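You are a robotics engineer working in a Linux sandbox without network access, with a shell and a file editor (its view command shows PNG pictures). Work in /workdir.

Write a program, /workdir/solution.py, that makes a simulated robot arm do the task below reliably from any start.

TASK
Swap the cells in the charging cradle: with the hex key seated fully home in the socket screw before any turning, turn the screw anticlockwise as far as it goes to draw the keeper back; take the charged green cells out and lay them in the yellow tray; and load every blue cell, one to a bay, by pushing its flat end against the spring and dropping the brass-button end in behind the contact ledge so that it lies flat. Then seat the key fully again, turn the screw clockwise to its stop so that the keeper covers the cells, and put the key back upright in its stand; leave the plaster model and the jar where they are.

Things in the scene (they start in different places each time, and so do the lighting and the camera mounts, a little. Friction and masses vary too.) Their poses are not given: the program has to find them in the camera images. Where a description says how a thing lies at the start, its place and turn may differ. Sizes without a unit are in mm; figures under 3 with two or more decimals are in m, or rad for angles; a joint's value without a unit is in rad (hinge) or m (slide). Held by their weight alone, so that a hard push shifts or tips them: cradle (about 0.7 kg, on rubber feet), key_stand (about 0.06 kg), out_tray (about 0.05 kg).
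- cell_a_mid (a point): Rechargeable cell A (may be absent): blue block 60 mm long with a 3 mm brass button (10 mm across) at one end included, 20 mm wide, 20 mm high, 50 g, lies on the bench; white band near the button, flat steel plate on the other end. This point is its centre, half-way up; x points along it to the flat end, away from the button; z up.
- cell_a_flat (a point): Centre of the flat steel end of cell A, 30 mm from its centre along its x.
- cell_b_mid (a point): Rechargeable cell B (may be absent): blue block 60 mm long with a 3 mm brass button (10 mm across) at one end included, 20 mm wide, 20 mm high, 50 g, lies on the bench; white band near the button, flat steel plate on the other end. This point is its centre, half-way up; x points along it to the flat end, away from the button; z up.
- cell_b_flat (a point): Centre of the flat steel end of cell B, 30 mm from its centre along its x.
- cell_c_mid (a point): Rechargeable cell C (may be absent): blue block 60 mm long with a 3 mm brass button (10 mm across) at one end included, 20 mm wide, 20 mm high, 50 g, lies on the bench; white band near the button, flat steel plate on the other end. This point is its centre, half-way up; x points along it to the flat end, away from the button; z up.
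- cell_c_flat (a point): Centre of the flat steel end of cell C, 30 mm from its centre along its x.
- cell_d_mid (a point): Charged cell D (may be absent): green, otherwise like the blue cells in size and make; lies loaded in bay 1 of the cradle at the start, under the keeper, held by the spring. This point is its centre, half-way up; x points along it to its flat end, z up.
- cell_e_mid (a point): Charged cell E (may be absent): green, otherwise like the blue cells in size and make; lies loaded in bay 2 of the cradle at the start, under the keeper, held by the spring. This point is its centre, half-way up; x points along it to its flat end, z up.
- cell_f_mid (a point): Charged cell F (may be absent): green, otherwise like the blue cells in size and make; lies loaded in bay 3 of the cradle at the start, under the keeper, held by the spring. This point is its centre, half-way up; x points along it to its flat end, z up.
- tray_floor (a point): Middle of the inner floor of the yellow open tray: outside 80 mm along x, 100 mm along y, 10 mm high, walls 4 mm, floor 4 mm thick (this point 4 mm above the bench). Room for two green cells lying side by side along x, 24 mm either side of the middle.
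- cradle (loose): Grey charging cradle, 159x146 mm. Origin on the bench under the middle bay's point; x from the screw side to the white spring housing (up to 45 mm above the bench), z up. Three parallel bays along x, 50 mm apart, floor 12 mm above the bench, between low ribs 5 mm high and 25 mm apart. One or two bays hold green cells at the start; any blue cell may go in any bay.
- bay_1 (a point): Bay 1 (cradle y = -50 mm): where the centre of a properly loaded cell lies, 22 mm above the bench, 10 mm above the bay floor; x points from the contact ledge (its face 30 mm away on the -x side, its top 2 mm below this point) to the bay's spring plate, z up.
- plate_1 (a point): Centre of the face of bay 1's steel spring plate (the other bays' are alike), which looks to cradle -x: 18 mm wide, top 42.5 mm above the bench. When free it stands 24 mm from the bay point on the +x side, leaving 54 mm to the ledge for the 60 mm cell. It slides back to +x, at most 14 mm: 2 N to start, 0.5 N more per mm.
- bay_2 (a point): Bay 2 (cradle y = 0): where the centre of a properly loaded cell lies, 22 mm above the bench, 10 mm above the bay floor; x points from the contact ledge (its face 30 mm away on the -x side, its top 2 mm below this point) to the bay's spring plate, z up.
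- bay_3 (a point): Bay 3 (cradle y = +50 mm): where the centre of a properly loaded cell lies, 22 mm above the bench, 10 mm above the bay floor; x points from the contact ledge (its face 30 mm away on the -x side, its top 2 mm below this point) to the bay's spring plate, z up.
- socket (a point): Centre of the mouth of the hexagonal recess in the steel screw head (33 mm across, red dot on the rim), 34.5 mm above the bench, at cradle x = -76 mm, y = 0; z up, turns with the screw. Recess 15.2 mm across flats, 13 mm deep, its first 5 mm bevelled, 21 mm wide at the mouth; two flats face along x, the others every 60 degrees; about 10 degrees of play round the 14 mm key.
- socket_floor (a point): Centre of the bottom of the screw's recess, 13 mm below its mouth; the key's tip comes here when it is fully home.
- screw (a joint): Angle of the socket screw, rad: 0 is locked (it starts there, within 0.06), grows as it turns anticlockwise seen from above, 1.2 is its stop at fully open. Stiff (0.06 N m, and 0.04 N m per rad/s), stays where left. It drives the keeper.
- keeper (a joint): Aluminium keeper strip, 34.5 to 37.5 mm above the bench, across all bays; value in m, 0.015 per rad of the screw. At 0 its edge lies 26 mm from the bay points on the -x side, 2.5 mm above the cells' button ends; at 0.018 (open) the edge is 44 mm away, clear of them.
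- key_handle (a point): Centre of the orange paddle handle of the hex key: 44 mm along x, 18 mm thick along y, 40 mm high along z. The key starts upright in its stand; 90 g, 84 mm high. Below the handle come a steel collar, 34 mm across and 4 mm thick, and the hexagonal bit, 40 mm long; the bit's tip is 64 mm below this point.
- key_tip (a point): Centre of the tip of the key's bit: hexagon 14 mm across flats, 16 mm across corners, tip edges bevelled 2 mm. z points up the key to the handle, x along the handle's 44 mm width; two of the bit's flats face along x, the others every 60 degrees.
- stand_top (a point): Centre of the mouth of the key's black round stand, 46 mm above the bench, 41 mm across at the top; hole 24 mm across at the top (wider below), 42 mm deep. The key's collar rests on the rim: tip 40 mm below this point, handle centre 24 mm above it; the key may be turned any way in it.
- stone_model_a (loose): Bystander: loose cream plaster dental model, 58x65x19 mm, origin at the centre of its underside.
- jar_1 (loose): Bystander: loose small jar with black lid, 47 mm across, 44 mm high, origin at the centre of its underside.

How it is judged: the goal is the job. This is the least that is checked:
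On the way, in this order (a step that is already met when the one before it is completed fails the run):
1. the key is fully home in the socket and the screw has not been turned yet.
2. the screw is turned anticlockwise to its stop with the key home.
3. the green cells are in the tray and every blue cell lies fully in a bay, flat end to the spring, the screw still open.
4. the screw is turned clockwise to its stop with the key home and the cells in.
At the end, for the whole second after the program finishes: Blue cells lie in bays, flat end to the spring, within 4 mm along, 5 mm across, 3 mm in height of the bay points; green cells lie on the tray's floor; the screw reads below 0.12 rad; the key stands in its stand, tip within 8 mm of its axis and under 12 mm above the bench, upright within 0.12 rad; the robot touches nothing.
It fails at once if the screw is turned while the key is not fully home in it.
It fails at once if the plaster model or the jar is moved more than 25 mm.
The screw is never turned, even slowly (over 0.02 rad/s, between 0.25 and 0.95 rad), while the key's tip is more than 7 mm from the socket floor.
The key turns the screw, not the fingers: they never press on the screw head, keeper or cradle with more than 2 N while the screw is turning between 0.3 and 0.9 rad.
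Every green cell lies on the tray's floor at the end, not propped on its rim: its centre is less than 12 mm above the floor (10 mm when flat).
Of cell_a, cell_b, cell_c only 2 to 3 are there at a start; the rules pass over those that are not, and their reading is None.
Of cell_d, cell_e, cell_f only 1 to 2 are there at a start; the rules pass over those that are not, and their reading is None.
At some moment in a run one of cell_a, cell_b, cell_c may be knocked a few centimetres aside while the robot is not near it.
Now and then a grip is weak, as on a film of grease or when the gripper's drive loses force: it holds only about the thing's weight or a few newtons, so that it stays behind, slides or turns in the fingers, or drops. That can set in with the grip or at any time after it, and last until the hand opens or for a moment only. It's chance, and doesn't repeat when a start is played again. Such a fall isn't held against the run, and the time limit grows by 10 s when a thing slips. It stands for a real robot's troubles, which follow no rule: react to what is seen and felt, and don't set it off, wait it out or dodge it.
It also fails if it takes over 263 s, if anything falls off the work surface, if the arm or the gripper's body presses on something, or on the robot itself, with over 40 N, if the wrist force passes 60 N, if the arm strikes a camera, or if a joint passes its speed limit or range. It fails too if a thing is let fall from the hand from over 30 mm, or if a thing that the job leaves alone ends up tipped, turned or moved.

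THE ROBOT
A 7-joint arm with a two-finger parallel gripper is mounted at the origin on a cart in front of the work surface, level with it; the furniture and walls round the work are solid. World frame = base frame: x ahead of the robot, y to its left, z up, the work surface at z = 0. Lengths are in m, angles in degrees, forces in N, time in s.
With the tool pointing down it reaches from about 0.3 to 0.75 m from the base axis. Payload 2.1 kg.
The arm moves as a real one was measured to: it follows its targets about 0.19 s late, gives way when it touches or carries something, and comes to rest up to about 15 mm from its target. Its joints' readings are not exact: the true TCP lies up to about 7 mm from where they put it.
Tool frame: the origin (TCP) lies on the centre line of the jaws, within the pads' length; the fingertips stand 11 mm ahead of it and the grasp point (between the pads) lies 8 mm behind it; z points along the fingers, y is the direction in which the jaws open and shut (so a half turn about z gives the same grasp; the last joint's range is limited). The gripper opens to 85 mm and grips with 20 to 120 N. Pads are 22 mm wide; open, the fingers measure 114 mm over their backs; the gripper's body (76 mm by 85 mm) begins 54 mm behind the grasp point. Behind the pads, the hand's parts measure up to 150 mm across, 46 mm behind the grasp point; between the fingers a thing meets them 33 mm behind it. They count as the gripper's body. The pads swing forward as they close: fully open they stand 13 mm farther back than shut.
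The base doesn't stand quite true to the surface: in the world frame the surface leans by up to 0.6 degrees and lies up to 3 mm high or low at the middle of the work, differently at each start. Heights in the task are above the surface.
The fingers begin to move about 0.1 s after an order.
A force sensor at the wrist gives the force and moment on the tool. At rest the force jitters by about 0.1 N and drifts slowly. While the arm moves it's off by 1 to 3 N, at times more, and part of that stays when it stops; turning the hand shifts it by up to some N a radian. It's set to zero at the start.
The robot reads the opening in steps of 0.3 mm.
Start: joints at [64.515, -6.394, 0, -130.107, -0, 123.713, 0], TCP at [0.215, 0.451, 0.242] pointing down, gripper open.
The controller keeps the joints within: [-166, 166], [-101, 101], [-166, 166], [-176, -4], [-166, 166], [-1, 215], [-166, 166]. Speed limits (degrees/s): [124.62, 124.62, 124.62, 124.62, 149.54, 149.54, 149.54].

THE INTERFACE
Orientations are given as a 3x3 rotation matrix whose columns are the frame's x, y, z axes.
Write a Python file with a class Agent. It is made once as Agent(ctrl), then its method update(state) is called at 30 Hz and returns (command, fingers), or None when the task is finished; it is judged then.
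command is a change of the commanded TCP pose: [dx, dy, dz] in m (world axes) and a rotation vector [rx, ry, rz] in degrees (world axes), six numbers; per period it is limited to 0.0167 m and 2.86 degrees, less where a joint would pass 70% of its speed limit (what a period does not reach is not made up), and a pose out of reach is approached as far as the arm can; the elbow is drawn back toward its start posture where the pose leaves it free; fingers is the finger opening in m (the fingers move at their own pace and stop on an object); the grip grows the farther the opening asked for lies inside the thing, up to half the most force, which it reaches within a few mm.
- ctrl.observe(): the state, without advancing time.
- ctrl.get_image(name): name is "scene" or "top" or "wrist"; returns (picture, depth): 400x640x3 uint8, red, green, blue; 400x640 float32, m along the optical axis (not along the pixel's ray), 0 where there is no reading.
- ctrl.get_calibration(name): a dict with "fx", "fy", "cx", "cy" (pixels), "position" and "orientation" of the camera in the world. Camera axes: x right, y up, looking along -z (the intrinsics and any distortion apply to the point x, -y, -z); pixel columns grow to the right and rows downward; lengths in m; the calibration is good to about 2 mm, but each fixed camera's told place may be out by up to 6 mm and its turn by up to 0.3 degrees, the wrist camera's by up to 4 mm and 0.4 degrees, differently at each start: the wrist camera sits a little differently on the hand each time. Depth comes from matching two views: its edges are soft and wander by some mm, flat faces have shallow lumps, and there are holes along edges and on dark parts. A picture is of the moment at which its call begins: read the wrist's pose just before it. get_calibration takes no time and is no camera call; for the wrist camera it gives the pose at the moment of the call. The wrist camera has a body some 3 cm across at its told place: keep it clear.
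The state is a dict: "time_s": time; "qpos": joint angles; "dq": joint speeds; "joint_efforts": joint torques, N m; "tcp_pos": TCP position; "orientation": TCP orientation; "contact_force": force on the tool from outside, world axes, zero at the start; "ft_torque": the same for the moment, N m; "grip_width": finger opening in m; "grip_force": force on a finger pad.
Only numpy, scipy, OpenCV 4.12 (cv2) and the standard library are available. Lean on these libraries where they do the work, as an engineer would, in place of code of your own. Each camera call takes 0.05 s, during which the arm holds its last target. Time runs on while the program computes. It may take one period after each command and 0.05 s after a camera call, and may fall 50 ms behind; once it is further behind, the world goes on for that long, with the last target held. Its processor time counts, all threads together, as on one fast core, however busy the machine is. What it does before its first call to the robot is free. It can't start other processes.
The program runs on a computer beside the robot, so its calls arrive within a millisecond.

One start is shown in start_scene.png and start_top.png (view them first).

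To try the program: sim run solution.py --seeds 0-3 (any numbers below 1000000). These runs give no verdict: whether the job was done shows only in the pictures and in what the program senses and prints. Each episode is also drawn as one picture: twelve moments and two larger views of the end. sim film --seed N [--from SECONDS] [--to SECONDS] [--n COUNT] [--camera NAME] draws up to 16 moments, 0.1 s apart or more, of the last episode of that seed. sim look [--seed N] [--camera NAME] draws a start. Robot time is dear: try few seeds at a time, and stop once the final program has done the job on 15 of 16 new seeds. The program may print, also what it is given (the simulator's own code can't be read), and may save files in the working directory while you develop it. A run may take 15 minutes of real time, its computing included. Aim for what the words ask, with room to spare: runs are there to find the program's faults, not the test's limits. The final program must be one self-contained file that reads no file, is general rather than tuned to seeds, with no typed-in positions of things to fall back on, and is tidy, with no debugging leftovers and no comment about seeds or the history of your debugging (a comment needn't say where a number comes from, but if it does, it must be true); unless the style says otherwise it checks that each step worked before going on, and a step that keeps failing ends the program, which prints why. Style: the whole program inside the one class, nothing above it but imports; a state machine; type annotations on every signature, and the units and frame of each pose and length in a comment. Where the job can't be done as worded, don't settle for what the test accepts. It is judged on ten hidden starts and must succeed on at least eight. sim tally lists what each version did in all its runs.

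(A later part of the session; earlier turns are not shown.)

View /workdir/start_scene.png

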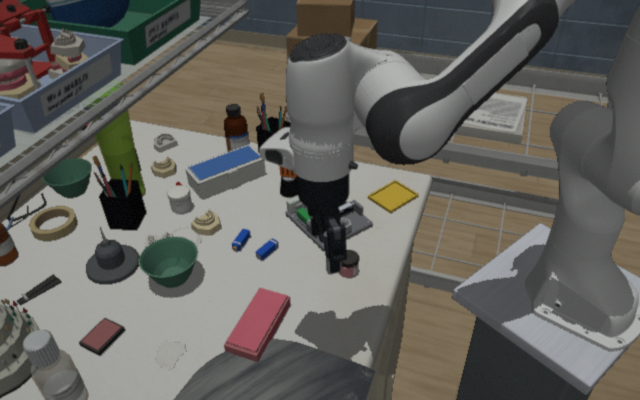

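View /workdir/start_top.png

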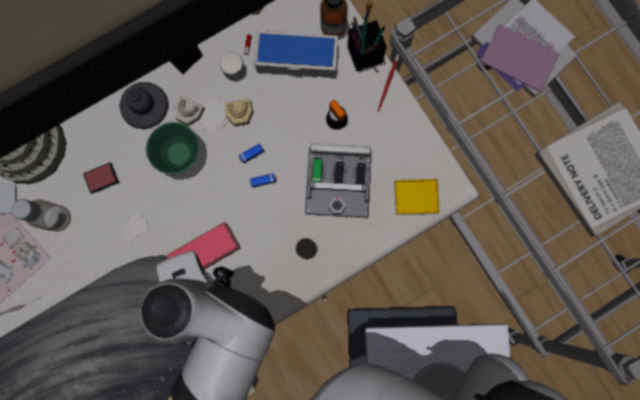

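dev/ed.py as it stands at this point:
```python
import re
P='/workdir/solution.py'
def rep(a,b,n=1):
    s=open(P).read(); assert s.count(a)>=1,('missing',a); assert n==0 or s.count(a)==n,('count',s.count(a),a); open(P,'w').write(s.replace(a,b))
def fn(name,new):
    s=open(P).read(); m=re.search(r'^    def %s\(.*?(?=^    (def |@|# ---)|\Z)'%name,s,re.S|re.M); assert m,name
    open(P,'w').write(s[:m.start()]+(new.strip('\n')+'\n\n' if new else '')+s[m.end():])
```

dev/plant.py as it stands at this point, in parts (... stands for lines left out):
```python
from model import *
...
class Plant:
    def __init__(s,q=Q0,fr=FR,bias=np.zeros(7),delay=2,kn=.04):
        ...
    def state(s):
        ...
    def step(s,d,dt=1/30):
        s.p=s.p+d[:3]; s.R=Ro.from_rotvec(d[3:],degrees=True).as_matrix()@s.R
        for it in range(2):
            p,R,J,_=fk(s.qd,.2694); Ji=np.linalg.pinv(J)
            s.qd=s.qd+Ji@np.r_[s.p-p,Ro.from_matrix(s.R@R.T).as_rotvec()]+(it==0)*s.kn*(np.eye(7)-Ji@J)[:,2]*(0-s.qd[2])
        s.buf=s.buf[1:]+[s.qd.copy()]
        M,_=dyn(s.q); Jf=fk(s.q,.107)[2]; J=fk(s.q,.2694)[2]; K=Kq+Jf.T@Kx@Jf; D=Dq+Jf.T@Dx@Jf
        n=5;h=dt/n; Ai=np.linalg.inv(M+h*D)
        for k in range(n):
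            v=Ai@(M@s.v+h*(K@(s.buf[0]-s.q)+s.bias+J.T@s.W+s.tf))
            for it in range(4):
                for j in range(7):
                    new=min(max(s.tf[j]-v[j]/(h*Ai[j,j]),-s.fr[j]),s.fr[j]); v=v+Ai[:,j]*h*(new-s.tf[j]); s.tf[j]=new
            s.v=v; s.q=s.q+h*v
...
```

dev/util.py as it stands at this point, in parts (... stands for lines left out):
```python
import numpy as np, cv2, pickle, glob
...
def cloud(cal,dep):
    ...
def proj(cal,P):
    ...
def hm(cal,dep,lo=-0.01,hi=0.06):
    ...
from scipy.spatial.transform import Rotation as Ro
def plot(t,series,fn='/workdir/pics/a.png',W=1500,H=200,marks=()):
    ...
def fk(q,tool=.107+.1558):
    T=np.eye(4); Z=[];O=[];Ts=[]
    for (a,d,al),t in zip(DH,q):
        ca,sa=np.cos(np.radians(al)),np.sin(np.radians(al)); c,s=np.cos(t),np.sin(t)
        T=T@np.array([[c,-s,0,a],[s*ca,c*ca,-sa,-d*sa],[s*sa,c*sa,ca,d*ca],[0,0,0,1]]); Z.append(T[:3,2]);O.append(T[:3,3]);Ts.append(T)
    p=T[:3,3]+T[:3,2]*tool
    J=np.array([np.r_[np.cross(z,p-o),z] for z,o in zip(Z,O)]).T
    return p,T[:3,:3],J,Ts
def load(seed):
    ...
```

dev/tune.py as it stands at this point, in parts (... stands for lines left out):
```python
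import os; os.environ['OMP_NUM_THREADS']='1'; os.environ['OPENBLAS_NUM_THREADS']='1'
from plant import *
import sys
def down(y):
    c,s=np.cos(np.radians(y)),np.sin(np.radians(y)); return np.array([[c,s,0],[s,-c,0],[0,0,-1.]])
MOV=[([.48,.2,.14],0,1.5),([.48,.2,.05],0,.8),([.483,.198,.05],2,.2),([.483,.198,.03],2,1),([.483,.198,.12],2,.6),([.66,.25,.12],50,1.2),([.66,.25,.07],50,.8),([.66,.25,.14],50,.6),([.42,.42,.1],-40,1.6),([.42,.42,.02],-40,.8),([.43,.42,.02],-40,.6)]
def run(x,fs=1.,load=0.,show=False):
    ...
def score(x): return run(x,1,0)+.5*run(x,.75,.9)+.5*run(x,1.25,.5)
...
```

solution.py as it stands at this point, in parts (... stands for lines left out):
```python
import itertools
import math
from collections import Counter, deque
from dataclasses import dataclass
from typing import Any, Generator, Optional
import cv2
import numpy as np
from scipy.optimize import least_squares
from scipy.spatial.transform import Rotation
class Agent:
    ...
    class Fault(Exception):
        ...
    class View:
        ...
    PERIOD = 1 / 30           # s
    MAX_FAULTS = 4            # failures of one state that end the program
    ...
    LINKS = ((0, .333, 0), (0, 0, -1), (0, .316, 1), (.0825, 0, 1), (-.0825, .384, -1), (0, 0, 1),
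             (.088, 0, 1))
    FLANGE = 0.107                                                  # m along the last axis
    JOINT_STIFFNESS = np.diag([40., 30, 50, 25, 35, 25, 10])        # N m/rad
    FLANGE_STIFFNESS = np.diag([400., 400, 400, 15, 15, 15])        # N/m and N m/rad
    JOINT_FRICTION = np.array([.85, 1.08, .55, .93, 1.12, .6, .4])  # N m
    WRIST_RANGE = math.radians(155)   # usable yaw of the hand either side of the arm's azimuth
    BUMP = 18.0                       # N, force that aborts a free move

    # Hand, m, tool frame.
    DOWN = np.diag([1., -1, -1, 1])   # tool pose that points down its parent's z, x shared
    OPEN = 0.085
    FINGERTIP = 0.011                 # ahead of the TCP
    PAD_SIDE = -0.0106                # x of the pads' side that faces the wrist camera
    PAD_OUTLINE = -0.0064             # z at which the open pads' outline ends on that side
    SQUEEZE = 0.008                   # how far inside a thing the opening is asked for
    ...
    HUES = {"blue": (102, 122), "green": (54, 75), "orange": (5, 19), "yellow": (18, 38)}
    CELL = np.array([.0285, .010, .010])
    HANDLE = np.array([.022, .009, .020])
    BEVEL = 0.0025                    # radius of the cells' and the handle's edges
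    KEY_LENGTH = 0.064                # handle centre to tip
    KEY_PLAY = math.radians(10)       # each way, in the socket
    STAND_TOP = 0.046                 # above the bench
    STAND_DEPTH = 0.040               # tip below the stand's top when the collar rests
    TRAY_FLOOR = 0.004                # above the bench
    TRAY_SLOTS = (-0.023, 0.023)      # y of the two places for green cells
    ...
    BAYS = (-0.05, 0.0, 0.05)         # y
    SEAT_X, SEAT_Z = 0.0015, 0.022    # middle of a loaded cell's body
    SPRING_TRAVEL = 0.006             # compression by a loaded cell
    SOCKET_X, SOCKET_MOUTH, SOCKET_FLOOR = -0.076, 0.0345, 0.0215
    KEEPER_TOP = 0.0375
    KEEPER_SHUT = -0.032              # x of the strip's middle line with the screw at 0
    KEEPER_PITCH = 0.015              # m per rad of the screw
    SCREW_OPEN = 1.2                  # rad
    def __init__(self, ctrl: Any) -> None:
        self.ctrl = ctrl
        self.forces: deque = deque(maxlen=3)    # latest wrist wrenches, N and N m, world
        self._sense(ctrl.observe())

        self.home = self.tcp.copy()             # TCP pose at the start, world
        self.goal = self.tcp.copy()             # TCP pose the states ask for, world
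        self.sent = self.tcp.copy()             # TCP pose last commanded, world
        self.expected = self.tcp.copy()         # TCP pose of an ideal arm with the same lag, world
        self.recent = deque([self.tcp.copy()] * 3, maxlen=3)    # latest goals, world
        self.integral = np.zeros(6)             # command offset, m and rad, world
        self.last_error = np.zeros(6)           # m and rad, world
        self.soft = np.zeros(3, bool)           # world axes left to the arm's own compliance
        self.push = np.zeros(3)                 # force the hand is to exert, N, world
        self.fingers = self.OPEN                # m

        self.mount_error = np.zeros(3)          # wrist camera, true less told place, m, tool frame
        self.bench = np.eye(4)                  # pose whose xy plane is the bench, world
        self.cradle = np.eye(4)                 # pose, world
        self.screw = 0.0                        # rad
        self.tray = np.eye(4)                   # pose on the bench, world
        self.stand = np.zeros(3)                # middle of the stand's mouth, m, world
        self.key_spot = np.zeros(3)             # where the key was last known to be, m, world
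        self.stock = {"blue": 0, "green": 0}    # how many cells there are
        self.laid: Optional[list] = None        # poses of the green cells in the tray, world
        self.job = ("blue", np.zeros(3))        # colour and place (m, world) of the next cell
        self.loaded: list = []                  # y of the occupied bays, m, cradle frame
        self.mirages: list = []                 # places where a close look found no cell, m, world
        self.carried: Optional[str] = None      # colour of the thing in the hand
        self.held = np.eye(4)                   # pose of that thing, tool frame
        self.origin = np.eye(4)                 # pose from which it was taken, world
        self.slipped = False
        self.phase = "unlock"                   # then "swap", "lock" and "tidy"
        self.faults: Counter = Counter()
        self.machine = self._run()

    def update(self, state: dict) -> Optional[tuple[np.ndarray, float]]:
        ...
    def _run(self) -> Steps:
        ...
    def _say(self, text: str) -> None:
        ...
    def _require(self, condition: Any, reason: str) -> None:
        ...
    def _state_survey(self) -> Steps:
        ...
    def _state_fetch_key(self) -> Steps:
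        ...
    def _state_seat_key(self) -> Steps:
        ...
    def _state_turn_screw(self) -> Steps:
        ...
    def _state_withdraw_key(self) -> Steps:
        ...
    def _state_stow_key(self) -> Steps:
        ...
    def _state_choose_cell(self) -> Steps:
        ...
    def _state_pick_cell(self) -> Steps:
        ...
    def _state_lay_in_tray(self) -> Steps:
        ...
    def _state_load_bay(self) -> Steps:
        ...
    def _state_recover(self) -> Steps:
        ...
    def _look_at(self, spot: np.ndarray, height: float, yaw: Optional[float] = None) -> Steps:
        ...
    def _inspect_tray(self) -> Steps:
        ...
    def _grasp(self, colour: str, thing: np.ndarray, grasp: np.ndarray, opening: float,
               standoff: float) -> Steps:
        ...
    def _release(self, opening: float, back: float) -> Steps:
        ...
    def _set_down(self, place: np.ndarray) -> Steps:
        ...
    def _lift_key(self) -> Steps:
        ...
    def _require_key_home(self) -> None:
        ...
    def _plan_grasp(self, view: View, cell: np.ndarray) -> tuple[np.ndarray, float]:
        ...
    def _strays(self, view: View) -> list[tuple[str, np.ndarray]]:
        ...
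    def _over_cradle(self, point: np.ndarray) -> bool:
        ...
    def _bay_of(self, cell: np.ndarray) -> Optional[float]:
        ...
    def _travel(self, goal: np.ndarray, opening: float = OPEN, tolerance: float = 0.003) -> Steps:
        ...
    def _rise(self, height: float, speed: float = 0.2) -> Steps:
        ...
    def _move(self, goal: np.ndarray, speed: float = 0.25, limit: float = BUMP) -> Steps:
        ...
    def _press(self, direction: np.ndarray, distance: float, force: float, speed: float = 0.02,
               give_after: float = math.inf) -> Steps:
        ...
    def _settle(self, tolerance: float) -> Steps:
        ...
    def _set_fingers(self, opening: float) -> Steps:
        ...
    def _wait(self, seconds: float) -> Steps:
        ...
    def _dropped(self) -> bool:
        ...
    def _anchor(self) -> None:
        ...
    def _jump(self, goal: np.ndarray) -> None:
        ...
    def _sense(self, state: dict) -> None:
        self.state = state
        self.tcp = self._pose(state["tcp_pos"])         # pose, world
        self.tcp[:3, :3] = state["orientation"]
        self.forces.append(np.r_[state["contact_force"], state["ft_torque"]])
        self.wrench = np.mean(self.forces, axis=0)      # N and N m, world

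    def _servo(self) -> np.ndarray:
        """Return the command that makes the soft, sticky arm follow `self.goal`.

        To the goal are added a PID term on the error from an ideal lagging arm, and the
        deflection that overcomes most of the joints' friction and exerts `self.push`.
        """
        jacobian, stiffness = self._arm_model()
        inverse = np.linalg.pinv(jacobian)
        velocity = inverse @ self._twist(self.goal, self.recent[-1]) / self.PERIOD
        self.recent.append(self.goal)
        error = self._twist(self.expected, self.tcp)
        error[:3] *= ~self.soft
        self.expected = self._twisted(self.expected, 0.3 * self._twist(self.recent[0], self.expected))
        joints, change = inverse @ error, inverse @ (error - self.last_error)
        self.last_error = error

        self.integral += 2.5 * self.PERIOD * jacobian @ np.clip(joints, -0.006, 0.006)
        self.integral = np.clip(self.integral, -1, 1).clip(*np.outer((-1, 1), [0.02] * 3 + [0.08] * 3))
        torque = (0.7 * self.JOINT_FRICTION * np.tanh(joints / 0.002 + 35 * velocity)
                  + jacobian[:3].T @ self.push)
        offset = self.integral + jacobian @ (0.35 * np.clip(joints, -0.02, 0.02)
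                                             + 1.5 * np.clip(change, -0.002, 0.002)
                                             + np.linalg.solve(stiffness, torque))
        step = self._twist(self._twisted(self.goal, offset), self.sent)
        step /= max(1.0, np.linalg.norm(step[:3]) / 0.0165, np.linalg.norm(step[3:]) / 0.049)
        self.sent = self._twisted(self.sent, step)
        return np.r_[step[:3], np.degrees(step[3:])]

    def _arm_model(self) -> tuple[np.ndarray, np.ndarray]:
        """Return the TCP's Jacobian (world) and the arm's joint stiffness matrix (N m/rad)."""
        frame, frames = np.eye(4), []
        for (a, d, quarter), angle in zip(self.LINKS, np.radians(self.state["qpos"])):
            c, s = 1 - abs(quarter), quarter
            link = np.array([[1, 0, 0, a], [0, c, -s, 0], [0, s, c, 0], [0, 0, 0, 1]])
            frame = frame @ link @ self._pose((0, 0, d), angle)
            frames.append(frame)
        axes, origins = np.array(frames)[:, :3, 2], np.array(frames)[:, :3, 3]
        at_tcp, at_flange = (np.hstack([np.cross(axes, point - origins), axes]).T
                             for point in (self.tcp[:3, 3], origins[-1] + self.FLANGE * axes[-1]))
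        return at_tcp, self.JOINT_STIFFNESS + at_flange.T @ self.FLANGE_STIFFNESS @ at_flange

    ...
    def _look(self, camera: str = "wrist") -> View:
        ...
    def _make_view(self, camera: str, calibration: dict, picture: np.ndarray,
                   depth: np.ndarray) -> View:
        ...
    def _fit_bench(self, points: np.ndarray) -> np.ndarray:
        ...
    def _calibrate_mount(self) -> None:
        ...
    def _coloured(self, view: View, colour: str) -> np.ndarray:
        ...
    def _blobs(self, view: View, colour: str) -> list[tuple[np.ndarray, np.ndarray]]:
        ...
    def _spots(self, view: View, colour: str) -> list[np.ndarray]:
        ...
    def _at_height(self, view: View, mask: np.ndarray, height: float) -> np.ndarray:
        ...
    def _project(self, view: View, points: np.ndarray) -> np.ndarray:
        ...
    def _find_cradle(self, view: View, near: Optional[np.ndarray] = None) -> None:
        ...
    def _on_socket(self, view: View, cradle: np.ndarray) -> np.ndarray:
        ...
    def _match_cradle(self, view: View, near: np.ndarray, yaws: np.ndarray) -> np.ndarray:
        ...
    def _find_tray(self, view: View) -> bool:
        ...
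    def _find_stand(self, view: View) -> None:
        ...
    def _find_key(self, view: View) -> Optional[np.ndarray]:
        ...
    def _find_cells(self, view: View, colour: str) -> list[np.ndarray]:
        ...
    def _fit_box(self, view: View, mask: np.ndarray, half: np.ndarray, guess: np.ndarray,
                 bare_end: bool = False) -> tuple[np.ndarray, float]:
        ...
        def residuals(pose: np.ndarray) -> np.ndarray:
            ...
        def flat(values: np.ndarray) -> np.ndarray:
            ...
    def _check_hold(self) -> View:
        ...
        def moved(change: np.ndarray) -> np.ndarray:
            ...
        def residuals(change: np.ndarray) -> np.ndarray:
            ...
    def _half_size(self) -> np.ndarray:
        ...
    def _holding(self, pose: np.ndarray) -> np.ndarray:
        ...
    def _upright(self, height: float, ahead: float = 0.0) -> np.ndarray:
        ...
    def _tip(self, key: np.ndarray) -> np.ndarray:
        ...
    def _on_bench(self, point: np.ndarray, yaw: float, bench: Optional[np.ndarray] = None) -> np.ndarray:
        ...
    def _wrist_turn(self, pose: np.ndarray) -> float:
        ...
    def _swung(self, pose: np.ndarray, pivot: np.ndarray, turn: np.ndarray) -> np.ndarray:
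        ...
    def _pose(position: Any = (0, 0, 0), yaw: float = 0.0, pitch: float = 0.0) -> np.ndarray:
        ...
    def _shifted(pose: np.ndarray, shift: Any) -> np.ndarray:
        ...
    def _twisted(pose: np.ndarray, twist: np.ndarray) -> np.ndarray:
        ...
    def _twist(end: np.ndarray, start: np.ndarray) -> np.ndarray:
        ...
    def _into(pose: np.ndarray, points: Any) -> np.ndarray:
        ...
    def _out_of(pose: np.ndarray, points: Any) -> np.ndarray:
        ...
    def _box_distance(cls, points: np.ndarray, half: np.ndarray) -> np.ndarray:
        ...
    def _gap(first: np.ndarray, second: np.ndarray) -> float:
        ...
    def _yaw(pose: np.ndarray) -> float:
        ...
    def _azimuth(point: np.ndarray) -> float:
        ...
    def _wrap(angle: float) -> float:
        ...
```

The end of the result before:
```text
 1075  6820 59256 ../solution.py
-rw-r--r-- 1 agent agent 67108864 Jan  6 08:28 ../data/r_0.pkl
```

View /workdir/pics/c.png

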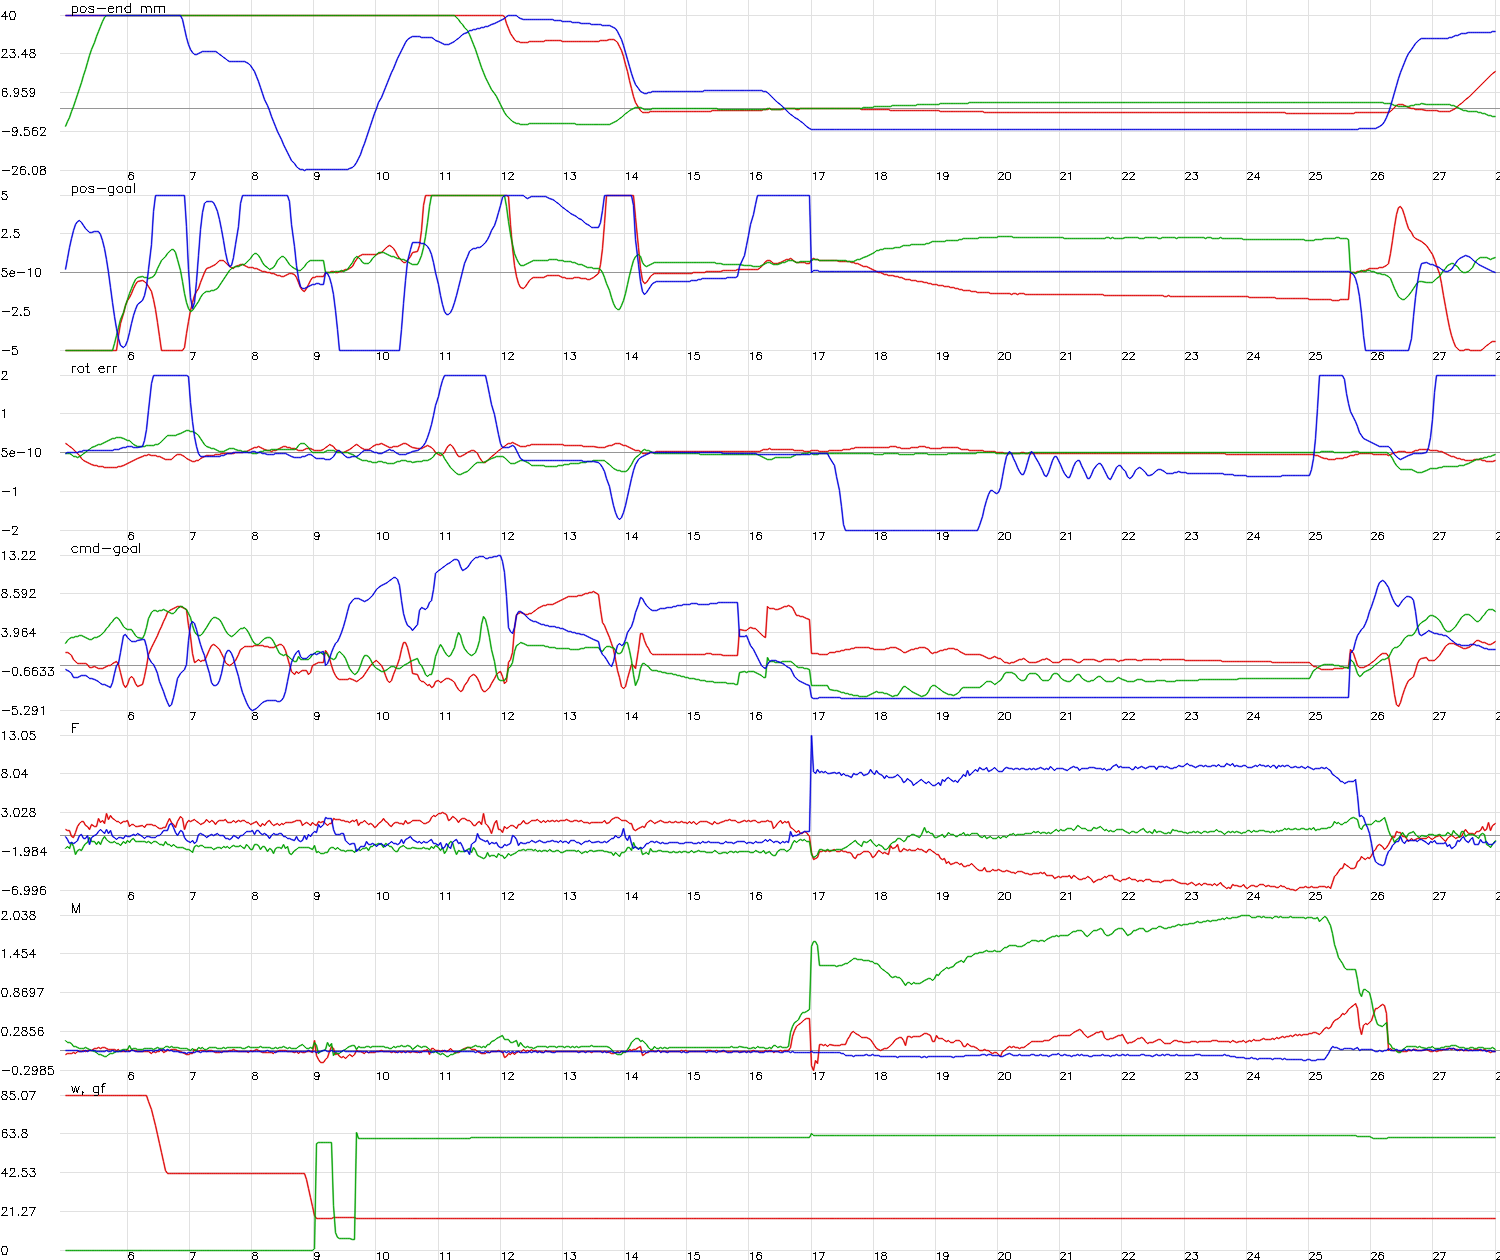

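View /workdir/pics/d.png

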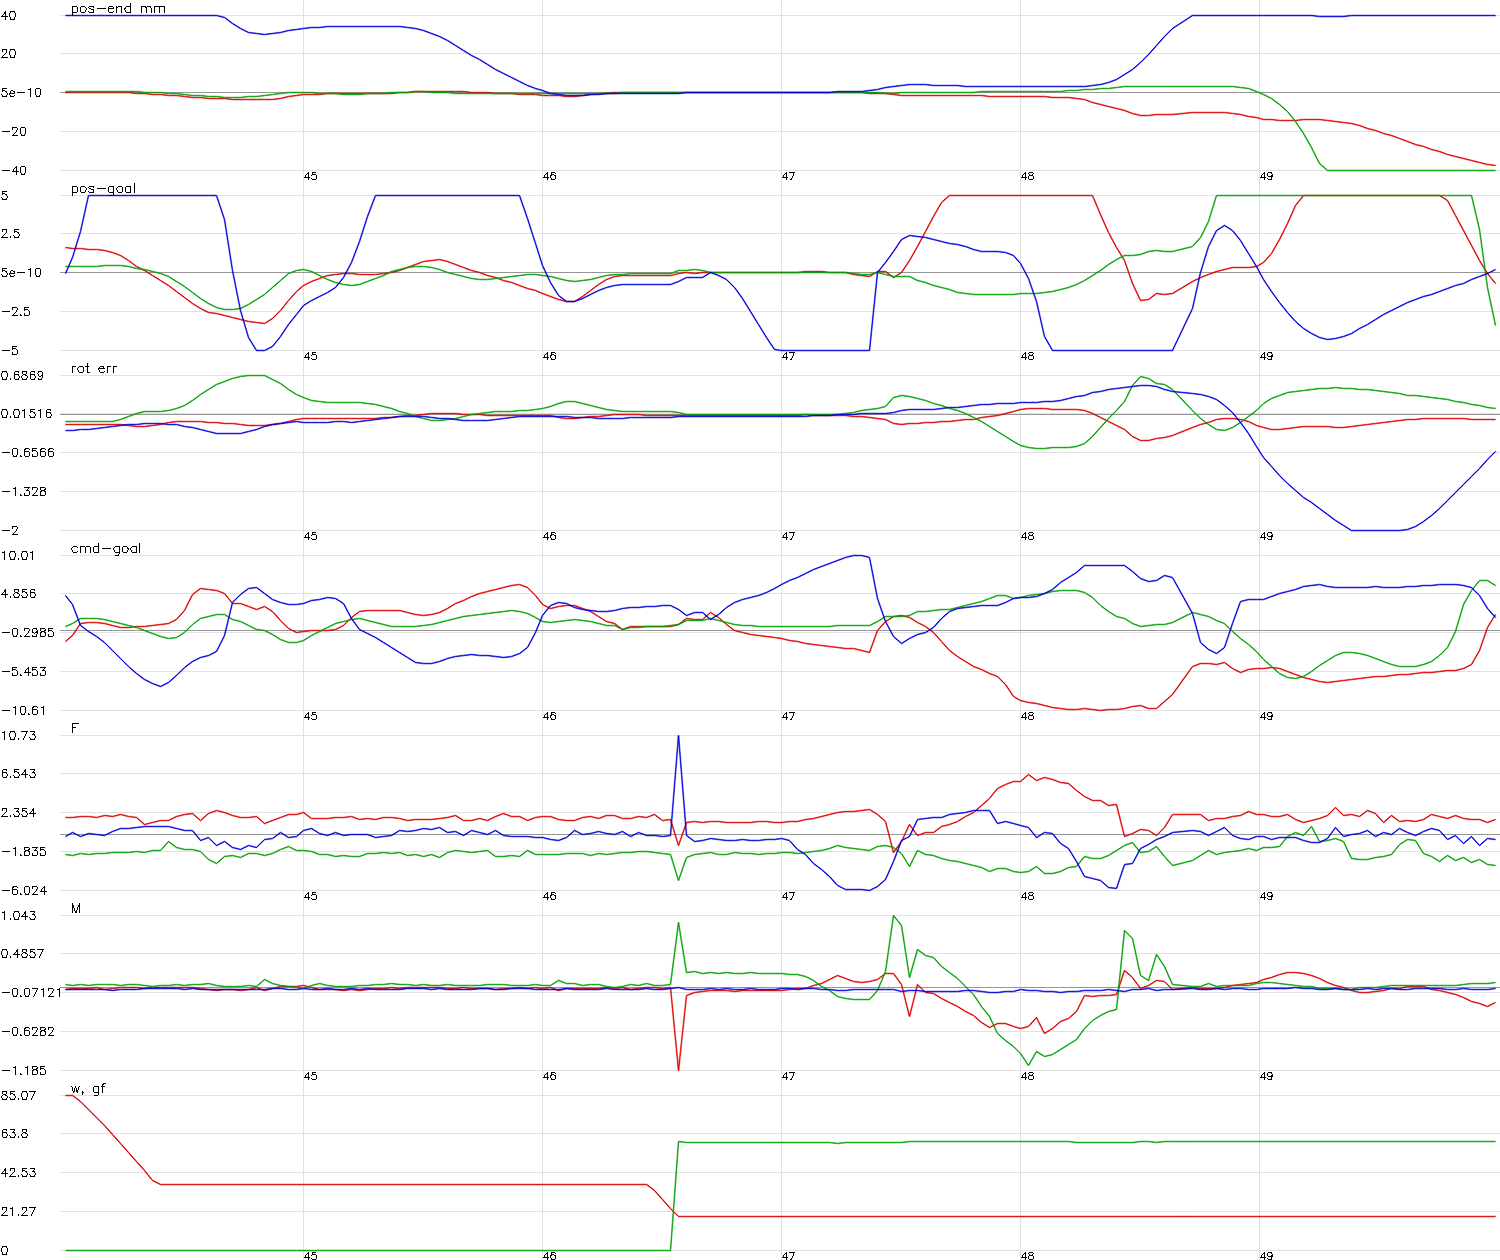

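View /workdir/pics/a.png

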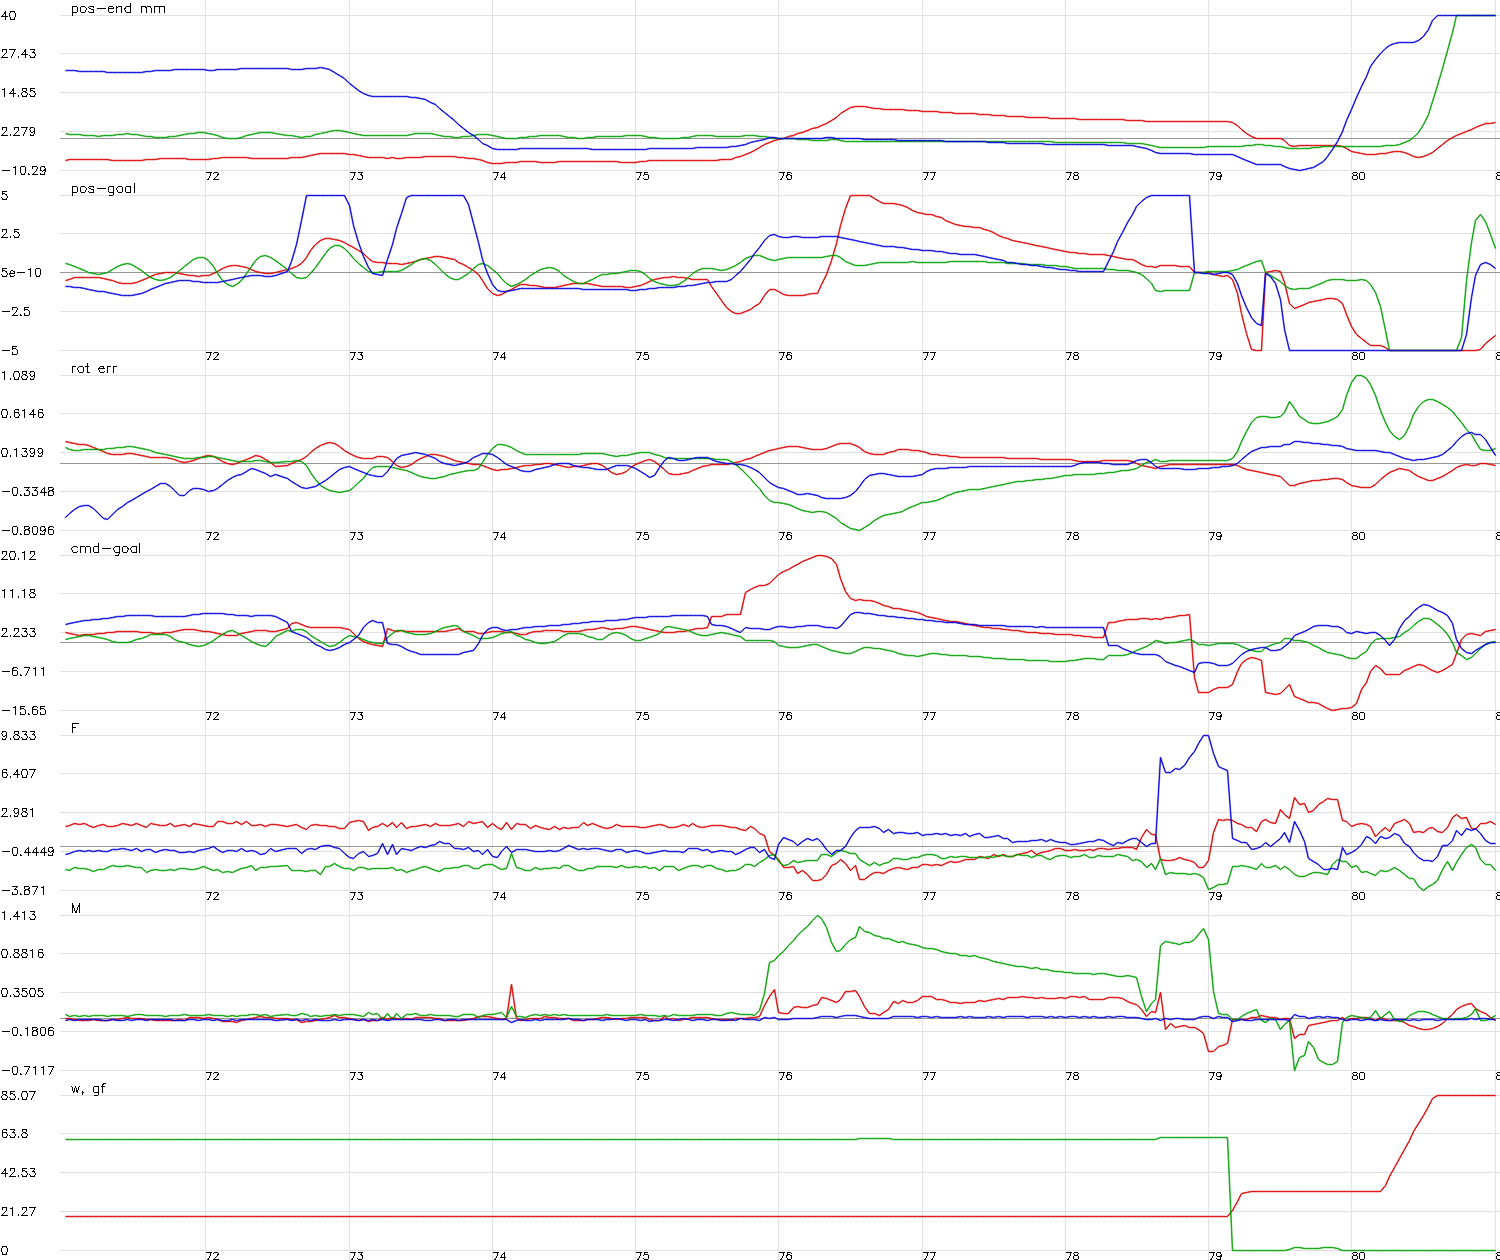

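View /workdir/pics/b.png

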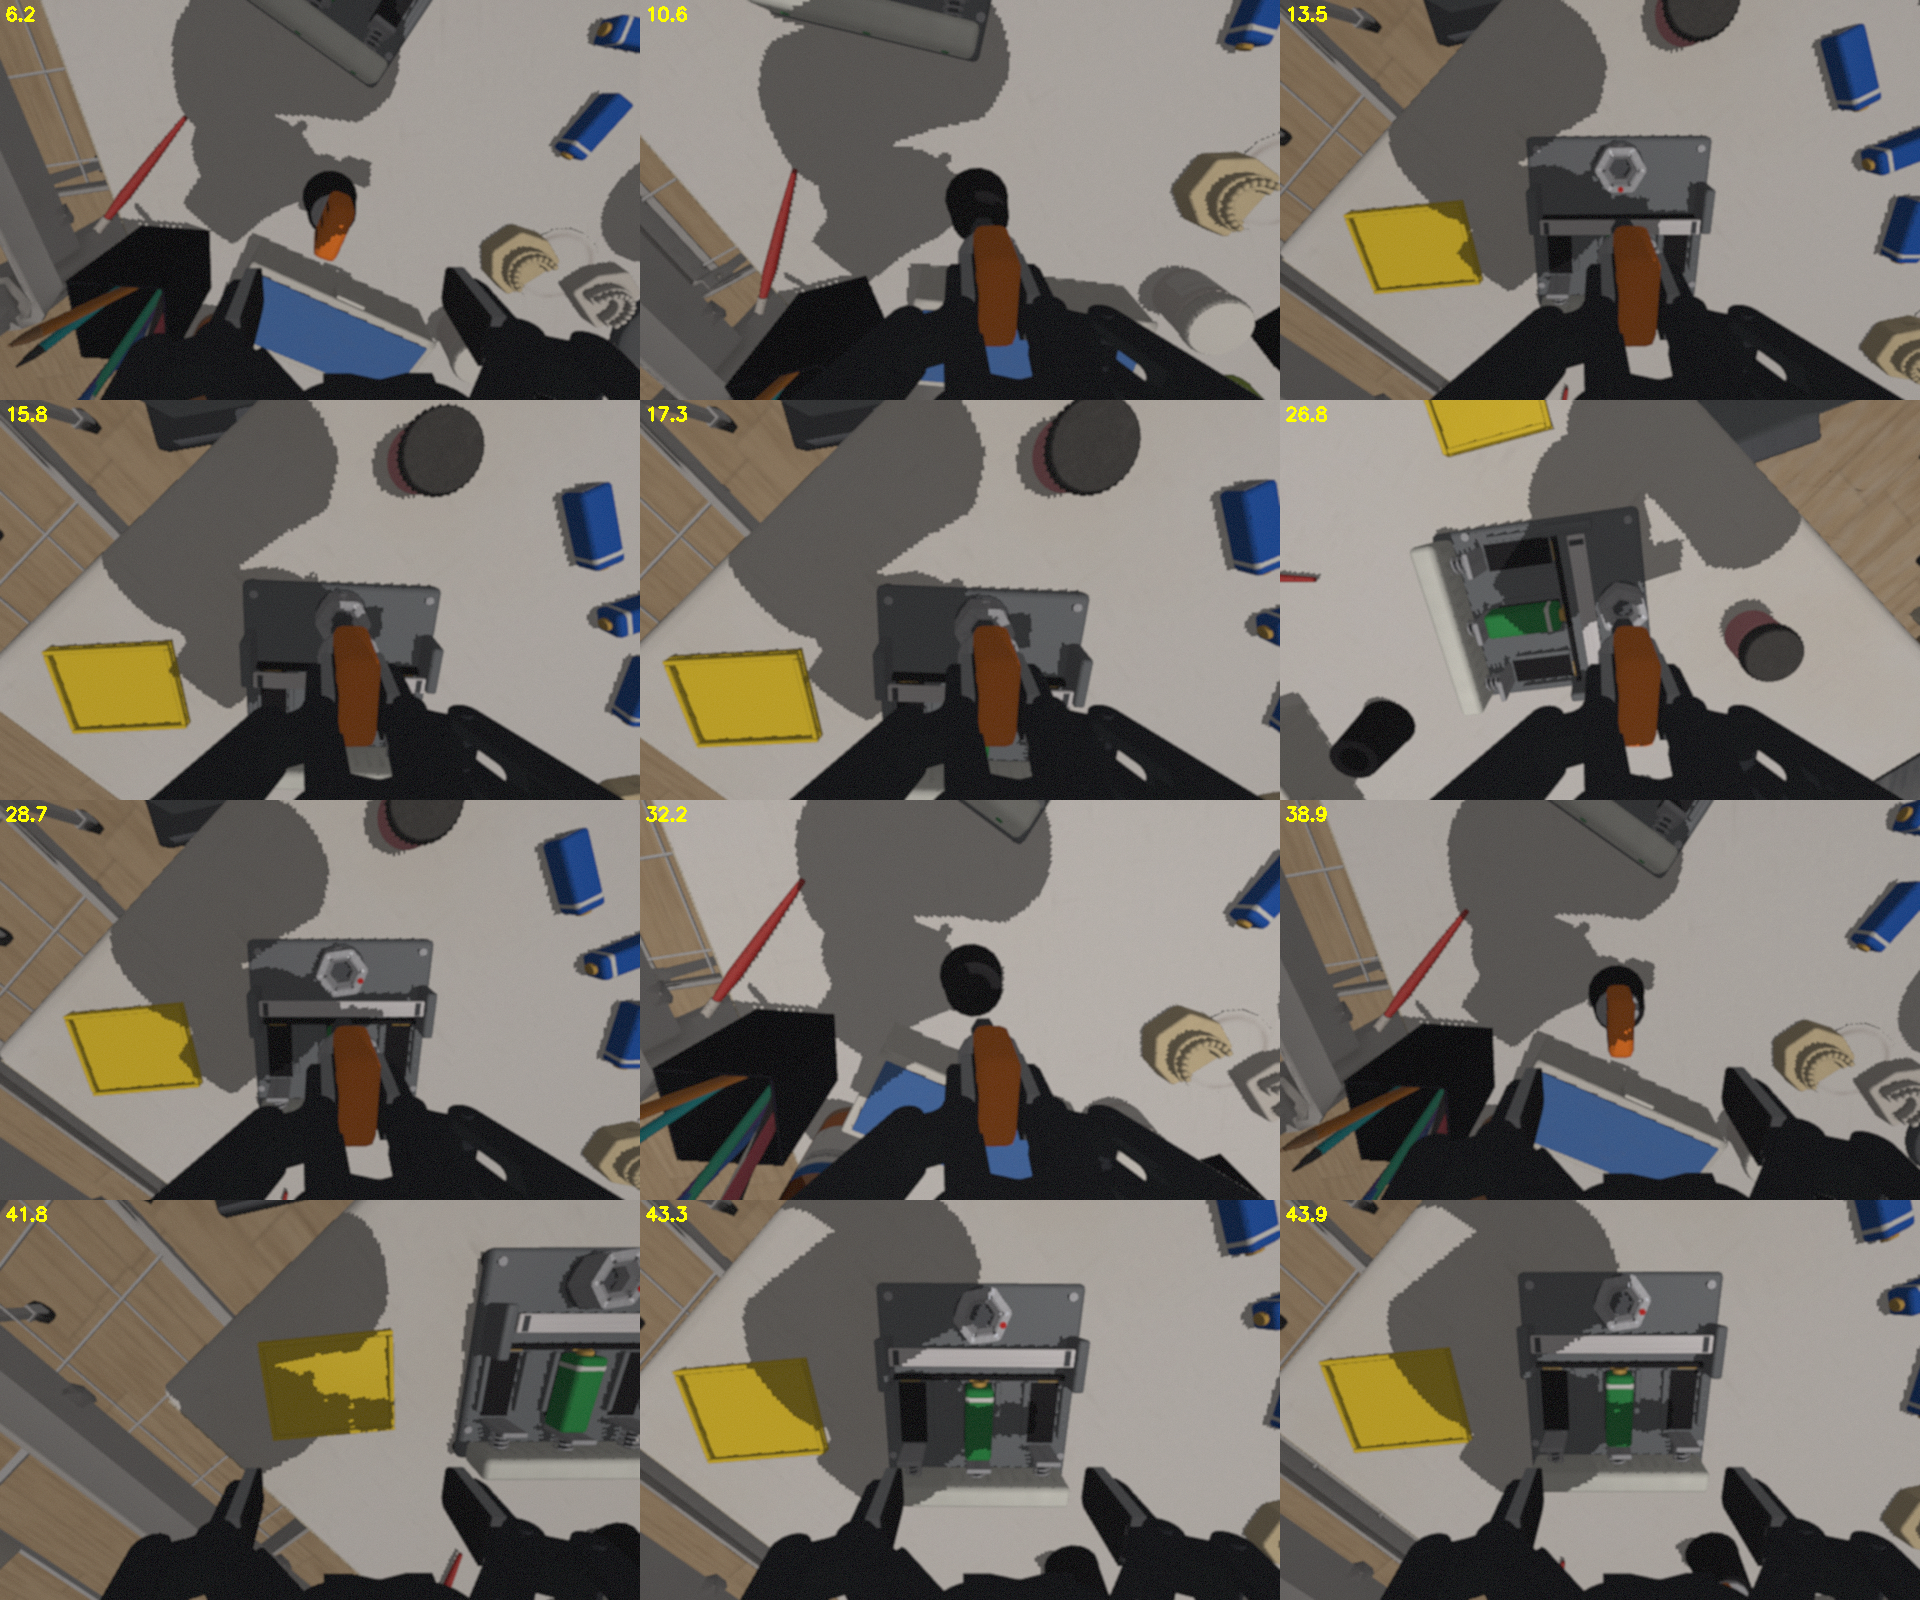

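```bash
cd /workdir/dev; cat > e3.py <<'E'
from ed import *
fn('_servo','''
    def _servo(self) -> np.ndarray:
        """Return the command that makes the soft, sticky arm follow `self.goal`.

        To the goal are added a PID term on the error from an ideal lagging arm, a lead for the
        arm's inertia, and the deflection that overcomes most of the joints' friction and exerts
        `self.push`.
        """
        kp, ki, kd, al, al2, e0, ic, lag, av, gate, ka = self.G
        jacobian, stiffness = self._arm_model()
        inverse = np.linalg.pinv(jacobian)
        velocity = self._twist(self.goal, self.recent[-1]) / self.PERIOD
        self.recent.append(self.goal)
        error = self._twist(self.expected, self.tcp)
        error[:3] *= ~self.soft
        self.expected = self._twisted(self.expected, lag * self._twist(self.recent[0], self.expected))
        joints, change = inverse @ error, inverse @ (error - self.last_error)
        self.last_error = error
        speeding = 0.4 * (velocity - self.pace)
        self.pace = self.pace + speeding

        calm = 1 / (1 + (np.linalg.norm(self.pace * (1, 1, 1, 0.1, 0.1, 0.1)) / gate) ** 2)
        self.integral = np.clip(
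            self.integral + calm * ki * self.PERIOD * jacobian @ np.clip(joints, -ic, ic),
            -self.MAX_INTEGRAL, self.MAX_INTEGRAL)
        torque = (np.array([al2,al,al2,al,al,al,al2]) * self.JOINT_FRICTION * np.tanh(joints / e0 + av * inverse @ velocity)
                  + jacobian[:3].T @ self.push)
        offset = self.integral + jacobian @ (kp * np.clip(joints, -0.02, 0.02)
                                             + kd * np.clip(change, -0.002, 0.002)
                                             + np.linalg.solve(stiffness, torque))
        offset[:3] += ka * speeding[:3]
        step = self._twist(self._twisted(self.goal, offset), self.sent)
        step /= max(1.0, np.linalg.norm(step[:3]) / 0.0165, np.linalg.norm(step[3:]) / 0.049)
        self.sent = self._twisted(self.sent, step)
        return np.r_[step[:3], np.degrees(step[3:])]
''')
rep('''    BUMP = 18.0 ''','''    G = (.35, 2.5, 1.5, .7, .5, .002, .006, .3, 35, .06, .2)
    MAX_INTEGRAL = np.array([0.02] * 3 + [0.08] * 3)    # m and rad of command offset
    BUMP = 18.0 ''')
rep('''        self.last_error = np.zeros(6)           # m and rad, world
''','''        self.last_error = np.zeros(6)           # m and rad, world
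        self.pace = np.zeros(6)                 # smoothed speed of the goal, m/s and rad/s, world
''')
E
python3 e3.py
python3 - <<'E'
s=open('plant.py').read()
s=s.replace("M,_=dyn(s.q); Jf=fk(s.q,.107)[2]; J=fk(s.q,.2694)[2];","s.n=getattr(s,'n',-1)+1\n        if s.n%8==0: s.M=dyn(s.q)[0]\n        M=s.M; J=fk(s.q,.2694)[2]; Jf=J.copy(); Jf[:3]+=np.cross(J[3:].T,[0,0,.1624]).T;").replace("range(2):\n            p,R,J","range(1):\n            p,R,J")
open('plant.py','w').write(s)
s=open('util.py').read()
s=s.replace("J=np.array([np.r_[np.cross(z,p-o),z] for z,o in zip(Z,O)]).T","Z=np.array(Z); J=np.hstack([np.cross(Z,p-np.array(O)),Z]).T")
open('util.py','w').write(s)
E
cat > tune2.py <<'E'
import os; os.environ['OMP_NUM_THREADS']='1'; os.environ['OPENBLAS_NUM_THREADS']='1'
import sys; sys.path.insert(0,'/workdir')
from plant import *
from solution import Agent
MOV=[([.48,.2,.14],0,.25,1),([.48,.2,.06],0,.15,1),([.48,.2,.03],0,.06,1),([.48,.2,.12],0,.2,0),([.66,.25,.12],50,.25,1),([.66,.25,.07],50,.06,1),([.66,.25,.12],50,.06,1),([.43,.2,.125],0,.25,1),([.40,.2,.10],0,.25,1),([.42,.42,.08],-70,.25,0),([.42,.42,.05],-70,.15,1),([.42,.42,.02],-70,.06,1),([.42,.42,.08],-70,.2,0),([.5,.15,.07],0,.25,1),([.46,.02,.07],0,.25,1)]
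def run(x,fs=1.,load=0.,show=False,dl=2):
    pl=Plant(fr=FR*fs,delay=dl); pl.W[2]=-1.2-load
    def st(): s=pl.state(); s.update(contact_force=np.zeros(3),ft_torque=np.zeros(3),grip_width=.085,time_s=0); return s
    class C: observe=staticmethod(st)
    a=Agent(C); a.G=x; L=[]; cost=[0]
    def prog():
        for p,y,v,se in MOV:
            g=a._pose(p,np.radians(y))@a.DOWN; d=g[:3,3]-a.goal[:3,3]; d/=np.linalg.norm(d)
            for _ in a._move(g,v):
                e=g[:3,3]-a.tcp[:3,3]
                if v<.1: cost[0]+=.7*np.linalg.norm(e-d*(e@d))*1e3
                yield
            for i in range(30 if se else 0):
                e=a._twist(g,a.tcp)
                if i>5: cost[0]+=np.linalg.norm(e[:3])*1e3+np.linalg.norm(e[3:])*80+np.abs(a.state['dq']).max()*.2
                cost[0]+=max(0,-e[:3]@d)*1e3*(v<.2)
                yield
    a.machine=prog()
    while (r:=a.update(st())) is not None:
        pl.step(r[0]); L.append(np.r_[a._twist(a.goal,a.tcp),a._twist(a.sent,a.goal)])
    return np.array(L) if show else cost[0]/len(L)
def score(x): return run(x,1,0)+run(x,.75,.9)+run(x,1.2,.5)
if __name__=='__main__':
    from multiprocessing import Pool
    x=np.array(Agent.G); rng=np.random.default_rng(0)
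    print(score([.35,2.5,1.5,.7,.7,.002,.006,.3,35,99,0]))
    with Pool(4) as P:
        for it in range(16):
            X=x*np.exp(rng.normal(size=(20,11))*(.35 if it<9 else .18)); X[:,7]=np.clip(X[:,7],.1,.9); X[0]=x
            S=np.array(P.map(score,X)); o=np.argsort(S)[:5]; x=np.exp(np.log(X[o]).mean(0)); print('%.2f %.2f'%(S[0],S[o[0]]),x,flush=True)
    L=run(x,1,.5,True); t=np.arange(len(L))/30
    plot(t,[('e',np.clip(L[:,:3]*1e3,-3,3)),('r',np.clip(np.degrees(L[:,3:6]),-1.5,1.5)),('off',L[:,6:9]*1e3)],H=300)
E
time python3 tune2.py
```

View /workdir/pics/a.png

```text
2.8123220145574255
2.07 2.00 [ 0.3477  2.8647  1.2949  0.8546  0.5554  0.0019  0.0056  0.358  33.8314  0.0641  0.2162]
1.69 1.69 [ 0.3512  2.5065  1.3587  0.8125  0.5946  0.0016  0.0058  0.3075 35.0984  0.0539  0.2279]
1.76 1.54 [ 0.4265  2.5845  1.5878  0.8086  0.4941  0.0011  0.0062  0.3265 33.9703  0.0509  0.2017]
1.54 1.54 [ 0.3716  2.5249  1.6975  0.849   0.4604  0.0014  0.0066  0.3179 30.8965  0.0552  0.2216]
1.64 1.64 [ 0.4691  2.475   2.0098  0.7709  0.4042  0.0018  0.0078  0.2803 32.3883  0.0656  0.2096]
1.70 1.61 [ 0.5187  2.7732  1.7916  0.7226  0.3273  0.0016  0.0094  0.2901 34.2518  0.0737  0.2512]
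1.65 1.61 [ 0.6393  2.4679  1.7019  0.7018  0.3381  0.0017  0.0079  0.2955 36.9154  0.0686  0.2362]
1.63 1.56 [ 0.6325  2.8129  1.7859  0.6948  0.3329  0.0021  0.008   0.3087 41.7348  0.0739  0.2442]
1.72 1.63 [ 0.6668  2.8896  1.6653  0.8376  0.3916  0.0023  0.0075  0.3411 38.4928  0.0843  0.2745]
1.69 1.37 [ 0.7286  2.7738  1.7804  0.899   0.4367  0.0024  0.0063  0.3062 43.5572  0.0873  0.266 ]
1.41 1.40 [ 0.7583  2.8422  1.6508  0.8771  0.4101  0.0022  0.0058  0.294  44.2689  0.0856  0.2858]
1.41 1.41 [ 0.8168  2.7793  1.9014  0.8207  0.3959  0.0021  0.0058  0.3254 39.6774  0.0877  0.2688]
1.41 1.40 [ 0.8021  3.0182  1.9135  0.7934  0.3899  0.002   0.0052  0.3319 44.9276  0.0966  0.2821]
1.47 1.37 [ 0.8206  3.2496  1.8643  0.8936  0.3795  0.002   0.0055  0.3334 51.3091  0.1161  0.3035]
1.39 1.37 [ 0.8179  3.4583  1.8818  0.8795  0.3928  0.002   0.0057  0.3471 53.0594  0.1099  0.3064]
1.42 1.42 [ 0.8214  3.353   1.7324  0.8897  0.3798  0.002   0.006   0.3303 57.196   0.1191  0.3012]

real	11m10.425s
user	36m45.459s
sys	0m0.342s
```

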